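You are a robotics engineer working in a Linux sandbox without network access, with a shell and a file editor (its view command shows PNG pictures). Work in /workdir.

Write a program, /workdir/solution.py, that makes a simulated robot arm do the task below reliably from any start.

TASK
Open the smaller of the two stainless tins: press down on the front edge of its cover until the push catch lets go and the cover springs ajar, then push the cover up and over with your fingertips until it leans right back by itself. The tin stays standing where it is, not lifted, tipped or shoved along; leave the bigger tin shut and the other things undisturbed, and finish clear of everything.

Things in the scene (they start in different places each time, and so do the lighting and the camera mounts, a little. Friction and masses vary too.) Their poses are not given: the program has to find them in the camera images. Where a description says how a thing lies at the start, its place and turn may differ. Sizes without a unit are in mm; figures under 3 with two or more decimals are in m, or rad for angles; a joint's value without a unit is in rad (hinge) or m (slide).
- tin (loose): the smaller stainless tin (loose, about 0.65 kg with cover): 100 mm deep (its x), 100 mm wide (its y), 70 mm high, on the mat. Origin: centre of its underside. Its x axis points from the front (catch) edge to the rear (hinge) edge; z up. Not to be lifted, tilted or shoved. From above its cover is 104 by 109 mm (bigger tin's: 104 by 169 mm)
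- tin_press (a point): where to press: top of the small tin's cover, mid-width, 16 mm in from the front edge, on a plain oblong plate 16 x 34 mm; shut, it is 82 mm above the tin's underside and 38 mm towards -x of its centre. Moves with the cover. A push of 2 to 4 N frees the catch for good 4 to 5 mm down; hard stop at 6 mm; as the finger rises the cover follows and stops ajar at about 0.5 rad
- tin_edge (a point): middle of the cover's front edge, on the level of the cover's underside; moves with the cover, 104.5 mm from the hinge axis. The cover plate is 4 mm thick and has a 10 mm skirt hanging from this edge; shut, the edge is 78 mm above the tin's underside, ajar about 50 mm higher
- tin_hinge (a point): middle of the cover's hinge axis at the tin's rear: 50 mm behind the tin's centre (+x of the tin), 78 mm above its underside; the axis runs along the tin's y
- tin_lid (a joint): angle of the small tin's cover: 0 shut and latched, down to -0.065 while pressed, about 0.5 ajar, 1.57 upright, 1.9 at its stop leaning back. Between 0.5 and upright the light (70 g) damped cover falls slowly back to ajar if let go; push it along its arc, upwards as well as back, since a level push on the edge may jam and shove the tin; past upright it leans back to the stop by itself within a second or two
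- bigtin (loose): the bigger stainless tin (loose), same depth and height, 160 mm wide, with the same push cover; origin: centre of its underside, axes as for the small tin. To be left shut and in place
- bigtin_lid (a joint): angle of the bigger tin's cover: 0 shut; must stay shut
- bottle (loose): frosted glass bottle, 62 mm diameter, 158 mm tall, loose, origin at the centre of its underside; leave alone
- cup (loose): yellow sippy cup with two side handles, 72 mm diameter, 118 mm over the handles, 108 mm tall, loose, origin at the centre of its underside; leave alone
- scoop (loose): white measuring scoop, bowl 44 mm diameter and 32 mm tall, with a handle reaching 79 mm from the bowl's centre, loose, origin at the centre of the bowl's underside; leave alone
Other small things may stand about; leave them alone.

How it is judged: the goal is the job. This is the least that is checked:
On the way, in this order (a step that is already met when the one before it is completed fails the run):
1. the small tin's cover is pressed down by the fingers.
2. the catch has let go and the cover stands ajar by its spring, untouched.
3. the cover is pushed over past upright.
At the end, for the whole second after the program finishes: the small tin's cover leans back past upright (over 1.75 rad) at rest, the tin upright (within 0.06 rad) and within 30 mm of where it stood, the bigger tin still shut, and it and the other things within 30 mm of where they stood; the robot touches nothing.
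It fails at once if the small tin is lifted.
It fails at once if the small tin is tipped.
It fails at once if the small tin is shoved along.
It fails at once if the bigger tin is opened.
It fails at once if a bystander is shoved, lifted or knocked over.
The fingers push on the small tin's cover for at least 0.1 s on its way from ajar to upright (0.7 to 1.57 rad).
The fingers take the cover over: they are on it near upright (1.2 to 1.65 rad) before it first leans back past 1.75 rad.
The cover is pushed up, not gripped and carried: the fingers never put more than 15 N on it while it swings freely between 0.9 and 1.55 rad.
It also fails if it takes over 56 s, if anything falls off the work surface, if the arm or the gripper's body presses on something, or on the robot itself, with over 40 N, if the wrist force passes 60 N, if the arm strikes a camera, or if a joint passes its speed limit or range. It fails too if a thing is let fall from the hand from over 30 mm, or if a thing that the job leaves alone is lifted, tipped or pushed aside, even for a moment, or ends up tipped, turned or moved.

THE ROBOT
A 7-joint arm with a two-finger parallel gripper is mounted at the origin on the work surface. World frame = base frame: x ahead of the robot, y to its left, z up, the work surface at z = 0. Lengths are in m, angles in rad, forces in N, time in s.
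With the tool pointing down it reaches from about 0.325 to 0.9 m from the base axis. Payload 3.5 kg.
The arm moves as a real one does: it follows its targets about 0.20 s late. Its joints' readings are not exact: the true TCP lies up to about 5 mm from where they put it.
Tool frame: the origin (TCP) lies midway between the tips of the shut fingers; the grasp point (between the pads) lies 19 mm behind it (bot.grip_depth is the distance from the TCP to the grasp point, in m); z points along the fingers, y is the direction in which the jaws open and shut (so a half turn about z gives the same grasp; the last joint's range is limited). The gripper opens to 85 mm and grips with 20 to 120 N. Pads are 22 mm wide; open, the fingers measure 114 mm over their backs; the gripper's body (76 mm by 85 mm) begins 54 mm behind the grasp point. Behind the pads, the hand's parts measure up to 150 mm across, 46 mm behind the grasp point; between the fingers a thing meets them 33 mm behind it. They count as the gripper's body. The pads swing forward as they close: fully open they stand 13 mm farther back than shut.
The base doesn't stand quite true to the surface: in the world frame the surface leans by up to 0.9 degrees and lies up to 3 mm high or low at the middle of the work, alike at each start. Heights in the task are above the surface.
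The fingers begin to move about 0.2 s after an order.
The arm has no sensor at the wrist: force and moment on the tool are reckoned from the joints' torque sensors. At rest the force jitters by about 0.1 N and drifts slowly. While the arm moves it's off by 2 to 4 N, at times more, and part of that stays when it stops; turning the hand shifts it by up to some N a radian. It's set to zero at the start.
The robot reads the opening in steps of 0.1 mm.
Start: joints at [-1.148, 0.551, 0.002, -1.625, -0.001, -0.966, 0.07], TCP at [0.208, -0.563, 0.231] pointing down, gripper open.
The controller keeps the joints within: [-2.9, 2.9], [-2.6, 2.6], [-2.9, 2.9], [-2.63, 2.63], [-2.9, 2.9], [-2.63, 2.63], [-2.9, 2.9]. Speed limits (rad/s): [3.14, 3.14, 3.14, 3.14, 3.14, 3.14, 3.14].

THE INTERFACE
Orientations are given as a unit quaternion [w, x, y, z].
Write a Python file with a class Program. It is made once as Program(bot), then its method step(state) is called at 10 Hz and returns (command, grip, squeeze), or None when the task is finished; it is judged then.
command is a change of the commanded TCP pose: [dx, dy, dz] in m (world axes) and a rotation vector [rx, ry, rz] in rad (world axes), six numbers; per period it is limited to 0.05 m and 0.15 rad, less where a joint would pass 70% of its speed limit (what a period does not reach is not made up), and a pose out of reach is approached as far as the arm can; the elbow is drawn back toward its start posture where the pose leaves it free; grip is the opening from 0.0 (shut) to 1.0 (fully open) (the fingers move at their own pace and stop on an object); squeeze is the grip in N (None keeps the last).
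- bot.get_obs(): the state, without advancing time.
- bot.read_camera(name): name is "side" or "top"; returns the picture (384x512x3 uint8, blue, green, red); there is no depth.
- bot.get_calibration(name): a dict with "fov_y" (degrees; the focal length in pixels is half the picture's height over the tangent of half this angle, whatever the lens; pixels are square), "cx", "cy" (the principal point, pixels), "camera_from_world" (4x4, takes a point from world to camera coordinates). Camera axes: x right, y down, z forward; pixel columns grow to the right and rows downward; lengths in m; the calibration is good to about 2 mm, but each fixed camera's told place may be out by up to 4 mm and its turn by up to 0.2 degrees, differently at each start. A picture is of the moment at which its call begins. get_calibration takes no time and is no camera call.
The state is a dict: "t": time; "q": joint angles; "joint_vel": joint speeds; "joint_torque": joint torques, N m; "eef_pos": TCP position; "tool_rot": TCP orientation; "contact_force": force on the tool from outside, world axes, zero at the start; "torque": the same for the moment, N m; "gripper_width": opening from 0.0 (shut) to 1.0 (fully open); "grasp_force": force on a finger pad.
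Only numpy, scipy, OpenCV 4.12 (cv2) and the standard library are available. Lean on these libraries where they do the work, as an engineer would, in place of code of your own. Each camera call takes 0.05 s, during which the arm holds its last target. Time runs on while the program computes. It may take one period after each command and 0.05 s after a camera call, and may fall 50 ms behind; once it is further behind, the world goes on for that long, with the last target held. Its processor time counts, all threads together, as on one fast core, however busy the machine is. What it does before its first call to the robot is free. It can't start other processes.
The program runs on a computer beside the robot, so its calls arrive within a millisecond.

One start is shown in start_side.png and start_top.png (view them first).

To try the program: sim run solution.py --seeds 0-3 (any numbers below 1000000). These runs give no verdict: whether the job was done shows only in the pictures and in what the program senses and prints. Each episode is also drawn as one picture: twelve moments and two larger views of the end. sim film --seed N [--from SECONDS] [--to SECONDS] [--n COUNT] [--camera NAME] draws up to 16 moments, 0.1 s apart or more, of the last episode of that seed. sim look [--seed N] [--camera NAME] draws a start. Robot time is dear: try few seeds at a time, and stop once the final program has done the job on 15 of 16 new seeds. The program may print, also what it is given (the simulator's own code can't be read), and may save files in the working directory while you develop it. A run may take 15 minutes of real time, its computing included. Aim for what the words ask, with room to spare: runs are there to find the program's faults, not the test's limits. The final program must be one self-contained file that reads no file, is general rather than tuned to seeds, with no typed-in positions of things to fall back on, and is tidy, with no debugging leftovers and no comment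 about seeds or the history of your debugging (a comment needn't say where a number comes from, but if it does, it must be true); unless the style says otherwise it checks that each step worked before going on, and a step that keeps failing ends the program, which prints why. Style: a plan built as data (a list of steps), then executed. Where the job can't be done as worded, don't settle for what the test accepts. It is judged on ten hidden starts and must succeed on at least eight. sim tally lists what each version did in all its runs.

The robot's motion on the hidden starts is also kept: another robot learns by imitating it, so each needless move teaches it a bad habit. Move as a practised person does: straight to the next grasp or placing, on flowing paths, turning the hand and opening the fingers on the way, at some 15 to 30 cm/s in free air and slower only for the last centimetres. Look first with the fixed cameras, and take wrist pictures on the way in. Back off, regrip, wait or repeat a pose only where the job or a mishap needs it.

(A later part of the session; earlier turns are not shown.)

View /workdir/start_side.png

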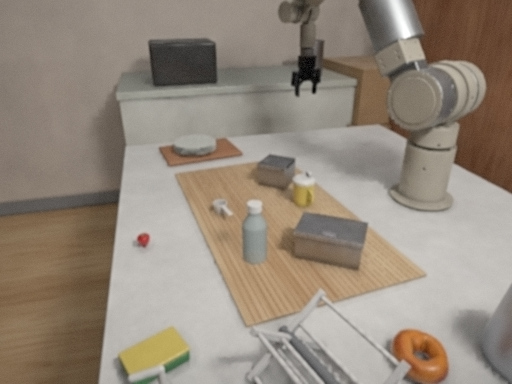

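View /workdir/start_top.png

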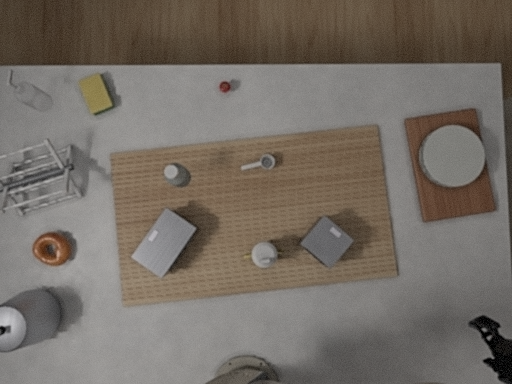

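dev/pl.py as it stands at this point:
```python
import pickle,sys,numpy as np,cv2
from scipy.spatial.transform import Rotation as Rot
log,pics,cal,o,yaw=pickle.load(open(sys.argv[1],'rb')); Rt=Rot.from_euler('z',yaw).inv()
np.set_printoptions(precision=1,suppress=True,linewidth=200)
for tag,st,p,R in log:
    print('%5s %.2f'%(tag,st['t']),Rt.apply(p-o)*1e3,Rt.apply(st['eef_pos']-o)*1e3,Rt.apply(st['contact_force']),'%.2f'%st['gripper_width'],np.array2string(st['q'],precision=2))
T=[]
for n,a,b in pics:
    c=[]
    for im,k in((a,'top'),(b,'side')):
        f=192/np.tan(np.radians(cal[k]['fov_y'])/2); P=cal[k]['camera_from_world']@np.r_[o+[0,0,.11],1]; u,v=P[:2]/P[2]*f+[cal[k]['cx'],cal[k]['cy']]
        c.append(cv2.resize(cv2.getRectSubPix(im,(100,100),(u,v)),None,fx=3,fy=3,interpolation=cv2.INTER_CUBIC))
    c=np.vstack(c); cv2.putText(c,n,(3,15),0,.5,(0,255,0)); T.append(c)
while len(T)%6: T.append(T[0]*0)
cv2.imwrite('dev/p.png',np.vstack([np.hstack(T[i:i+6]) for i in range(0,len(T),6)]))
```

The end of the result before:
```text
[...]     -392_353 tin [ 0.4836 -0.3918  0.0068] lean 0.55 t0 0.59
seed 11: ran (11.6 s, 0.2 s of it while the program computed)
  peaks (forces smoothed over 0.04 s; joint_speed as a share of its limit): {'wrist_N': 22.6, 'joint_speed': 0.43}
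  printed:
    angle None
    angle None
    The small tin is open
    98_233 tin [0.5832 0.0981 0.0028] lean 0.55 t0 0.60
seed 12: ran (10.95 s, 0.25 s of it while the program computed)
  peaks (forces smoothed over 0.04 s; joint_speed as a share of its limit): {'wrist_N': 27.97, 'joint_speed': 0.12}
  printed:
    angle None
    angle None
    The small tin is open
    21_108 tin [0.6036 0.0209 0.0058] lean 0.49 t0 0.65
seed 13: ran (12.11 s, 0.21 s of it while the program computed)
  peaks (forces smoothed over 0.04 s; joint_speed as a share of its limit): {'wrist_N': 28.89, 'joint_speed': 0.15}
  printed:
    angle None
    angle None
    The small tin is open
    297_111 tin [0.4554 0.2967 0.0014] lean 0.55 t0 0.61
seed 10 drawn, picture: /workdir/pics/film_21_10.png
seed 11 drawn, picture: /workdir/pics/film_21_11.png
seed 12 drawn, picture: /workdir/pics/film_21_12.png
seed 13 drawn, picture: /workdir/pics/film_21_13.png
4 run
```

```bash
cd /workdir; cat > dev/pl.py <<'E'
import pickle,sys,numpy as np,cv2
from scipy.spatial.transform import Rotation as Rot
d=pickle.load(open(sys.argv[1],'rb')); o=d['o']; Rt=Rot.from_euler('z',d['yaw']).inv()
np.set_printoptions(precision=1,suppress=True,linewidth=200)
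for st,p,R in d['log'][int(sys.argv[2]):int(sys.argv[3])]:
    print('%.2f'%st['t'],Rt.apply(p-o)*1e3,Rt.apply(st['eef_pos']-o)*1e3,Rt.apply(st['contact_force']),np.array2string(st['q'],precision=2))
E
python3 dev/pl.py data/r_-392_353.pk 0 200; python3 dev/pl.py data/r_297_111.pk 42 75; sim tally
```

View /workdir/pics/film_21_10.png

View /workdir/pics/film_21_12.png

```text
0.00 [-252.9 -199.8  217.3] [-252.9 -199.8  217.3] [0. 0. 0.] [-1.15  0.56  0.   -1.63  0.   -0.97  0.07]
0.59 [-250.8 -197.8  217.3] [-252.8 -199.7  217.3] [-0.2  0.3  0.4] [-1.15  0.56  0.   -1.63  0.   -0.97  0.07]
0.69 [-244.4 -192.2  217.1] [-252.1 -199.4  217.9] [-0.1 -0.3 -0.4] [-1.15  0.56  0.   -1.63  0.   -0.97  0.07]
0.79 [-233.8 -182.6  216.8] [-247.5 -198.   220.7] [-1.8 -1.8  0. ] [-1.14  0.55  0.   -1.63 -0.   -0.96  0.08]
0.89 [-219.  -169.3  216.4] [-239.9 -192.1  222.3] [-1.4 -1.8  0.3] [-1.12  0.55  0.   -1.64  0.   -0.95  0.09]
0.99 [-200.  -152.2  215.9] [-228.4 -182.   222.6] [-2.1 -1.3  0. ] [-1.1   0.53  0.01 -1.66  0.   -0.93  0.09]
1.09 [-180.  -134.2  215.3] [-212.1 -167.9  221.9] [-0.7  1.1  0.5] [-1.08  0.52  0.02 -1.69  0.01 -0.9   0.07]
1.19 [-162.1 -118.2  214.8] [-194.4 -151.7  221. ] [-0.9 -1.8  1.1] [-1.06  0.49  0.03 -1.74  0.02 -0.84  0.03]
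1.29 [-145.8 -103.5  214.4] [-176.7 -135.   220.3] [-0.3 -1.8 -0.1] [-1.05  0.46  0.06 -1.79  0.04 -0.78 -0.03]
1.39 [-130.2  -89.5  214. ] [-160.1 -119.3  219.6] [-2.  -2.2  0.7] [-1.04  0.44  0.08 -1.84  0.06 -0.72 -0.11]
1.49 [-114.9  -75.7  213.5] [-143.7 -103.8  218.8] [-3.  -1.3  0.5] [-1.05  0.41  0.12 -1.88  0.09 -0.65 -0.2 ]
1.59 [-99.3 -61.7 213.1] [-128.2  -89.3  217.9] [-0.4 -2.  -1.2] [-1.06  0.39  0.16 -1.93  0.13 -0.59 -0.31]
1.69 [-83.  -47.1 212.7] [-112.9  -75.   217. ] [-0.5 -2.6  0.7] [-1.08  0.37  0.21 -1.97  0.18 -0.54 -0.42]
1.79 [-65.2 -31.1 211.2] [-97.2 -60.6 216.1] [ 0.1 -0.7  1.3] [-1.11  0.36  0.26 -2.    0.23 -0.48 -0.54]
1.89 [-46.7 -14.4 203.5] [-80.5 -45.8 214.8] [-2.9 -2.3  0.6] [-1.15  0.35  0.33 -2.04  0.29 -0.43 -0.67]
1.99 [-35.9  -4.7 185.2] [-62.9 -30.5 210.9] [-0.9 -0.4  1.1] [-1.18  0.35  0.4  -2.07  0.35 -0.38 -0.81]
2.09 [-32.3  -1.5 164.8] [-47.9 -17.7 200.8] [ 0.2 -0.1  0.1] [-1.22  0.36  0.47 -2.1   0.42 -0.32 -0.93]
2.19 [-31.1  -0.5 146.8] [-39.5  -9.6 183.9] [-0.  -3.2  0.8] [-1.26  0.39  0.54 -2.13  0.47 -0.26 -1.05]
2.29 [-30.8  -0.1 131.5] [-35.7  -5.6 165.5] [ 0.4 -2.   1.3] [-1.3   0.43  0.58 -2.16  0.51 -0.2  -1.13]
2.39 [-30.7  -0.  119.1] [-33.8  -3.6 148.7] [ 0.9 -2.8  1.2] [-1.32  0.46  0.62 -2.17  0.53 -0.16 -1.18]
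2.49 [-30.6  -0.  109.6] [-32.6  -2.4 134.2] [ 1.3 -1.1  0.5] [-1.33  0.5   0.63 -2.18  0.54 -0.12 -1.22]
2.59 [-30.6  -0.  102.8] [-31.8  -1.5 122.1] [ 0.4 -1.2  0.9] [-1.33  0.52  0.65 -2.19  0.55 -0.08 -1.24]
2.69 [-30.6   0.   99. ] [-31.3  -1.  112.5] [ 1.3 -1.3  0.9] [-1.34  0.54  0.66 -2.2   0.55 -0.06 -1.25]
2.79 [-30.6   0.   96.5] [-31.2  -0.7 105.4] [ 0.5 -2.   0.6] [-1.34  0.56  0.66 -2.2   0.55 -0.04 -1.25]
2.89 [-30.6   0.   94. ] [-31.2  -0.7 100.9] [ 1.3 -1.6  1.2] [-1.34  0.57  0.67 -2.2   0.55 -0.03 -1.25]
2.99 [-30.6   0.   91.5] [-31.2  -0.9  97.8] [ 1.4 -0.8  0.9] [-1.34  0.58  0.67 -2.21  0.54 -0.02 -1.25]
3.09 [-30.6   0.   89. ] [-31.2  -1.   95. ] [ 0.7 -1.6  1.6] [-1.35  0.58  0.67 -2.21  0.54 -0.01 -1.25]
3.19 [-30.6   0.   86.5] [-31.3  -0.9  92.2] [ 0.5 -1.4  2. ] [-1.35  0.59  0.68 -2.21  0.53 -0.   -1.25]
3.29 [-30.6   0.   84. ] [-31.3  -0.9  89.5] [ 0.8 -1.5  2.3] [-1.35  0.6   0.68 -2.21  0.53  0.   -1.24]
3.39 [-30.6   0.   81.5] [-31.3  -0.9  87. ] [-1.  -0.3  7. ] [-1.35  0.6   0.68 -2.21  0.52  0.01 -1.24]
3.49 [-30.6   0.   80.3] [-31.4  -0.9  84.5] [-0.5 -0.2  5.6] [-1.35  0.61  0.68 -2.22  0.51  0.02 -1.24]
3.59 [-30.6   0.   79.1] [-31.3  -0.9  82.5] [-0.3  0.2  7.4] [-1.35  0.61  0.68 -2.22  0.51  0.02 -1.23]
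3.69 [-30.6   0.   77.9] [-30.8  -1.3  81.7] [-2.8  1.5 20.7] [-1.35  0.62  0.69 -2.22  0.5   0.03 -1.22]
3.79 [-30.7   0.   80.5] [-30.   -1.8  81.4] [-4.3  2.1 27.9] [-1.35  0.62  0.69 -2.22  0.49  0.03 -1.22]
3.89 [-31.7  -0.   88.2] [-30.   -1.9  81.6] [-2.4  1.7 22.8] [-1.35  0.62  0.69 -2.22  0.49  0.03 -1.21]
3.99 [-37.2   0.   97.6] [-31.2  -0.8  83.7] [ 3.7 -1.4 -0. ] [-1.35  0.61  0.69 -2.22  0.48  0.03 -1.2 ]
4.09 [-47.9  -0.  100.3] [-34.7  -0.2  90.2] [ 2.6 -1.4 -2.2] [-1.36  0.59  0.69 -2.23  0.48  0.01 -1.19]
4.19 [-59.   -0.   99.7] [-40.8  -0.9  97.1] [ 2.5 -2.1 -0.7] [-1.38  0.57  0.71 -2.24  0.47  0.01 -1.19]
4.29 [-67.9   0.   97.8] [-50.9  -0.7  99.4] [ 2.2  0.4 -0.5] [-1.41  0.56  0.73 -2.26  0.47  0.01 -1.19]
4.39 [-73.5   0.   94.5] [-61.   -0.9  98.9] [ 2.3 -2.3 -0.1] [-1.44  0.56  0.75 -2.29  0.47  0.02 -1.2 ]
4.49 [-75.3   0.   91.1] [-68.7  -1.3  97.1] [ 2.5 -2.  -0.6] [-1.47  0.56  0.77 -2.3   0.46  0.03 -1.2 ]
4.59 [-75.4   0.   89.7] [-73.1  -1.3  94.4] [ 0.8 -3.4 -0. ] [-1.48  0.57  0.78 -2.32  0.45  0.04 -1.2 ]
4.69 [-75.4   0.   89.7] [-75.   -0.9  91.9] [-0.1 -2.9 -1.2] [-1.49  0.57  0.79 -2.32  0.45  0.05 -1.2 ]
4.79 [-75.4   0.   89.7] [-75.5  -0.5  90.8] [-0.9 -2.1 -1.5] [-1.49  0.57  0.79 -2.32  0.44  0.05 -1.2 ]
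4.89 [-75.4   0.   89.7] [-75.6  -0.5  90.6] [-0.8 -2.7 -1.3] [-1.49  0.57  0.79 -2.33  0.44  0.05 -1.19]
4.99 [-75.4   0.   89.7] [-75.7  -0.5  90.5] [-0.9 -2.2 -1.5] [-1.49  0.57  0.79 -2.33  0.43  0.05 -1.19]
5.19 [-72.4  -0.   89.8] [-75.9  -0.6  90.4] [-1.  -2.2 -1.8] [-1.49  0.57  0.79 -2.33  0.42  0.06 -1.18]
5.29 [-63.7   0.   89.8] [-75.   -0.3  90.2] [-1.9 -1.9 -2. ] [-1.49  0.57  0.79 -2.33  0.42  0.06 -1.17]
5.39 [-52.8  -0.   90.2] [-70.1  -1.   90.3] [-1.8 -1.4 -2.2] [-1.47  0.58  0.78 -2.32  0.42  0.05 -1.16]
5.49 [-42.6  -0.   93.1] [-61.6  -1.   90.6] [-1.6 -0.2 -0.8] [-1.44  0.58  0.76 -2.3   0.41  0.05 -1.15]
5.59 [-37.7   0.  102.8] [-51.8  -0.3  91.9] [-1.9 -1.2 -0. ] [-1.41  0.58  0.74 -2.28  0.41  0.03 -1.14]
5.69 [-33.    0.  112.7] [-44.3   0.6  96.3] [-2.4 -2.1 -0.4] [-1.39  0.57  0.72 -2.26  0.41  0.02 -1.13]
5.79 [-27.4   0.  122. ] [-39.    0.4 104.6] [-3.4 -1.5 -0.6] [-1.37  0.56  0.71 -2.24  0.41 -0.01 -1.11]
5.89 [-21.    0.  130.8] [-33.1  -0.5 114.5] [-0.2 -0.2 -3.2] [-1.36  0.54  0.69 -2.23  0.41 -0.03 -1.1 ]
5.99 [-13.7  -0.  139. ] [-27.1  -1.1 123.7] [ 0.9 -0.7 -1.9] [-1.34  0.52  0.68 -2.21  0.42 -0.06 -1.09]
6.09 [ -5.7   0.  146.3] [-20.6  -1.1 132. ] [-0.3 -1.4 -3.2] [-1.32  0.51  0.66 -2.19  0.42 -0.09 -1.08]
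6.19 [  3.3  -0.  152.5] [-13.2  -0.9 139.6] [-0.2 -1.5 -1.2] [-1.29  0.5   0.64 -2.17  0.42 -0.11 -1.06]
6.29 [ 13.2  -0.  156.9] [ -5.   -0.6 146.3] [-1.6 -0.6 -1.6] [-1.26  0.49  0.61 -2.14  0.42 -0.13 -1.05]
6.39 [ 23.6  -0.  160.1] [  4.1  -0.4 151.9] [-2.1  0.  -0.8] [-1.23  0.49  0.59 -2.12  0.42 -0.15 -1.03]
6.49 [ 34.3  -0.  162.1] [ 13.8  -0.2 156.5] [-1.5 -1.2  0.6] [-1.2   0.49  0.56 -2.09  0.41 -0.17 -1.02]
6.59 [ 44.5  -0.  163.1] [ 24.3   0.  160.1] [ 0.1 -1.9  0.6] [-1.16  0.49  0.53 -2.07  0.41 -0.19 -1.  ]
6.69 [ 51.8  -0.  163.2] [ 34.4   0.2 162.1] [-0.8 -2.1 -0.1] [-1.13  0.5   0.51 -2.04  0.4  -0.2  -0.98]
6.79 [ 56.2  -0.  163.2] [ 43.4   0.4 163. ] [-1.8 -2.2 -0.3] [-1.1   0.51  0.49 -2.02  0.4  -0.21 -0.97]
6.89 [ 57.7  -0.  163.2] [ 49.8   0.5 162.9] [-0.3 -0.8 -0.9] [-1.08  0.51  0.47 -2.    0.39 -0.21 -0.96]
6.99 [ 55.3   0.  163.3] [ 53.5   0.4 162.8] [-0.4 -1.2 -1.4] [-1.07  0.52  0.46 -1.99  0.39 -0.22 -0.96]
7.09 [ 48.1   0.  164.6] [ 54.2   0.1 163. ] [-0.2 -1.6 -1.3] [-1.07  0.52  0.46 -1.99  0.39 -0.22 -0.96]
7.19 [ 37.1   0.  169.5] [ 51.3  -0.2 163.4] [ 2.1 -0.9 -2.7] [-1.07  0.52  0.46 -1.99  0.4  -0.22 -0.97]
7.29 [ 25.1   0.  179.2] [ 43.5  -0.4 165.9] [ 1.5 -2.8  0.6] [-1.09  0.5   0.47 -2.    0.41 -0.23 -0.99]
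7.39 [ 16.3   0.  189.3] [ 33.9  -0.5 172.6] [ 1.1 -1.1 -0.3] [-1.11  0.48  0.48 -2.02  0.43 -0.24 -1.  ]
7.49 [  9.9   0.  198.2] [ 24.8  -1.2 182.1] [ 0.7 -1.8  0.5] [-1.13  0.46  0.48 -2.03  0.44 -0.25 -1.02]
7.59 [  5.4   0.  205.5] [ 17.5  -1.4 191.4] [-1.6 -1.8 -2. ] [-1.15  0.43  0.49 -2.04  0.46 -0.27 -1.03]
7.69 [  2.3  -0.  210.7] [ 11.8  -0.9 199.1] [ 1.2 -2.5 -1.6] [-1.16  0.41  0.49 -2.04  0.47 -0.29 -1.05]
7.79 [  0.6  -0.  213.9] [  8.1   0.4 205.2] [ 2.2 -1.3 -2.6] [-1.16  0.4   0.49 -2.05  0.48 -0.3  -1.06]
7.89 [  0.   0. 215.] [  4.4   0.3 209.4] [ 0.3 -2.7 -1.8] [-1.16  0.39  0.48 -2.05  0.49 -0.32 -1.06]
7.99 [  0.   0. 215.] [  1.5   0.4 211.5] [ 0.6 -1.9 -0.9] [-1.16  0.38  0.47 -2.05  0.49 -0.33 -1.07]
8.09 [  0.   0. 215.] [  0.5  -0.  212.7] [ 0.5 -1.5 -0.7] [-1.16  0.38  0.46 -2.04  0.5  -0.33 -1.08]
8.19 [  0.   0. 215.] [  0.4   0.1 213.2] [ 0.6 -1.3 -0.9] [-1.16  0.38  0.46 -2.04  0.51 -0.33 -1.09]
8.29 [  0.   0. 215.] [  0.4   0.2 213.7] [ 0.6 -1.2 -0.5] [-1.15  0.38  0.45 -2.04  0.52 -0.34 -1.09]
4.71 [-30.6   0.  108.5] [-31.2   0.8 126.8] [-0.7 -0.7  0.2] [ 0.06  0.62  0.28 -1.89  0.55 -0.77  1.08]
4.81 [-30.6  -0.  104.3] [-31.1   0.6 117.4] [-1.2 -2.4  0.8] [ 0.06  0.64  0.28 -1.89  0.55 -0.75  1.07]
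4.91 [-30.6  -0.  101.8] [-31.    0.4 110.7] [-1.1 -3.7  1.3] [ 0.06  0.65  0.28 -1.89  0.56 -0.74  1.06]
5.01 [-30.6  -0.   99.3] [-30.8   0.2 106.4] [-1.1 -2.9  1.7] [ 0.06  0.66  0.28 -1.89  0.56 -0.73  1.05]
5.11 [-30.6  -0.   96.8] [-30.5   0.  103.3] [-1.7 -2.8  2.4] [ 0.06  0.66  0.28 -1.89  0.56 -0.73  1.05]
5.21 [-30.6  -0.   94.3] [-30.2  -0.  100.5] [-0.8 -2.3  2.4] [ 0.06  0.67  0.28 -1.89  0.56 -0.72  1.04]
5.31 [-30.6  -0.   91.8] [-30.    0.   97.8] [-0.7 -1.7  2.7] [ 0.06  0.67  0.28 -1.89  0.57 -0.72  1.04]
5.41 [-30.6  -0.   89.3] [-30.3   0.2  95.1] [-0.7 -1.8  2.2] [ 0.06  0.68  0.28 -1.9   0.57 -0.71  1.04]
5.51 [-30.6  -0.   86.8] [-30.5   0.2  92.4] [-0.5 -2.4  1.8] [ 0.06  0.68  0.28 -1.9   0.57 -0.71  1.03]
5.61 [-30.6  -0.   84.3] [-30.5   0.3  89.9] [-1.6 -2.3  2.8] [ 0.06  0.69  0.28 -1.9   0.57 -0.71  1.03]
5.71 [-30.6  -0.   81.8] [-30.6   0.3  87.4] [-1.8 -3.4  4.9] [ 0.06  0.69  0.28 -1.9   0.57 -0.7   1.02]
5.81 [-30.6  -0.   80.6] [-30.6   0.3  85.2] [-1.8 -3.1  6.4] [ 0.06  0.7   0.28 -1.9   0.57 -0.7   1.02]
5.91 [-30.6  -0.   79.4] [-30.7   0.3  83.1] [-0.3 -2.3  6.7] [ 0.06  0.7   0.28 -1.9   0.57 -0.7   1.02]
6.01 [-30.6  -0.   78.2] [-30.6   0.3  82.3] [-1.6 -1.8 16.2] [ 0.06  0.7   0.28 -1.9   0.58 -0.69  1.02]
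6.11 [-30.6  -0.   77. ] [-30.6   0.2  81.7] [-2.9 -1.1 24. ] [ 0.06  0.7   0.28 -1.9   0.58 -0.69  1.01]
6.21 [-30.7  -0.   79.7] [-30.6   0.2  81.4] [-3.9 -0.9 31.9] [ 0.06  0.71  0.28 -1.9   0.58 -0.69  1.01]
6.31 [-31.6   0.   87.5] [-30.6   0.2  81.5] [-3.  -1.2 29.2] [ 0.06  0.71  0.28 -1.9   0.58 -0.69  1.01]
6.41 [-36.9   0.   97.2] [-30.8   0.4  83.2] [ 1.3 -4.   1.8] [ 0.06  0.7   0.28 -1.9   0.58 -0.7   1.02]
6.51 [-47.5  -0.  100.3] [-32.7   1.8  89.3] [-0.1 -3.5 -0.5] [ 0.06  0.69  0.27 -1.89  0.57 -0.71  1.02]
6.61 [-58.7   0.   99.7] [-39.1   0.5  96.3] [ 0.6 -2.  -0.5] [ 0.05  0.68  0.27 -1.89  0.57 -0.73  1.02]
6.71 [-67.7  -0.   97.8] [-49.6  -0.1  99.2] [ 0.5 -2.5 -0.1] [ 0.04  0.68  0.26 -1.88  0.56 -0.74  1.01]
6.81 [-73.4  -0.   94.5] [-59.8  -0.1  99.2] [-0.9 -0.1  0.1] [ 0.02  0.68  0.26 -1.88  0.55 -0.75  1.01]
6.91 [-75.3  -0.   91.1] [-67.6   0.   97.2] [-0.2 -1.   1.1] [ 0.01  0.69  0.26 -1.87  0.55 -0.76  1.  ]
7.01 [-75.4   0.   89.7] [-72.2   0.4  94.2] [-1.5 -2.6  2.1] [ 0.01  0.69  0.26 -1.87  0.55 -0.76  0.99]
7.11 [-75.4   0.   89.7] [-73.8   0.9  91.9] [-1.6 -4.3  1.8] [ 0.    0.7   0.26 -1.87  0.55 -0.76  0.98]
7.21 [-75.4   0.   89.7] [-74.3   1.   91. ] [-2.2 -4.1  1.6] [ 0.    0.7   0.26 -1.87  0.55 -0.76  0.98]
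7.31 [-75.4   0.   89.7] [-74.7   0.6  90.8] [-1.9 -4.2  1.8] [ 0.    0.7   0.26 -1.87  0.55 -0.76  0.98]
7.41 [-75.4   0.   89.7] [-75.    0.5  90.8] [-1.9 -3.9  1.9] [ 0.    0.7   0.26 -1.87  0.55 -0.76  0.98]
7.61 [-72.4   0.   89.8] [-75.3   0.4  90.6] [-1.9 -4.1  1.9] [ 0.    0.7   0.25 -1.87  0.55 -0.76  0.98]
7.71 [-63.7   0.   89.8] [-75.3  -0.1  90.4] [-2.  -3.9  1.9] [ 0.    0.7   0.25 -1.87  0.55 -0.76  0.98]
7.81 [-52.8   0.   90.2] [-70.9  -0.   89.9] [-2.  -4.7  1.5] [ 0.01  0.7   0.25 -1.87  0.55 -0.75  0.99]
7.91 [-42.6  -0.   93.1] [-62.2   0.5  90.2] [-2.6 -1.6  1. ] [ 0.02  0.7   0.26 -1.88  0.56 -0.74  0.99]
8.01 [-37.7   0.  102.8] [-51.4   0.7  92.1] [-2.1 -2.1 -0.9] [ 0.04  0.69  0.26 -1.88  0.56 -0.74  1.  ]
version 1, dev/grab.py: 4 runs, on seeds 0-3; peak wrist force 0 N, highest fall 0 mm, largest shift of a thing to be left alone 0 mm
version 2, dev/grab.py: 12 runs, on seeds 4-15; peak wrist force 0 N, highest fall 0 mm, largest shift of a thing to be left alone 0 mm
version 3, dev/exp.py: 1 runs, on seeds 2; peak wrist force 16 N, highest fall 0 mm, largest shift of a thing to be left alone 5 mm
version 4, dev/w.py: 4 runs, on seeds 10-13; peak wrist force 29 N, highest fall 0 mm, largest shift of a thing to be left alone 3 mm
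The program as it stands hasn't run.
```

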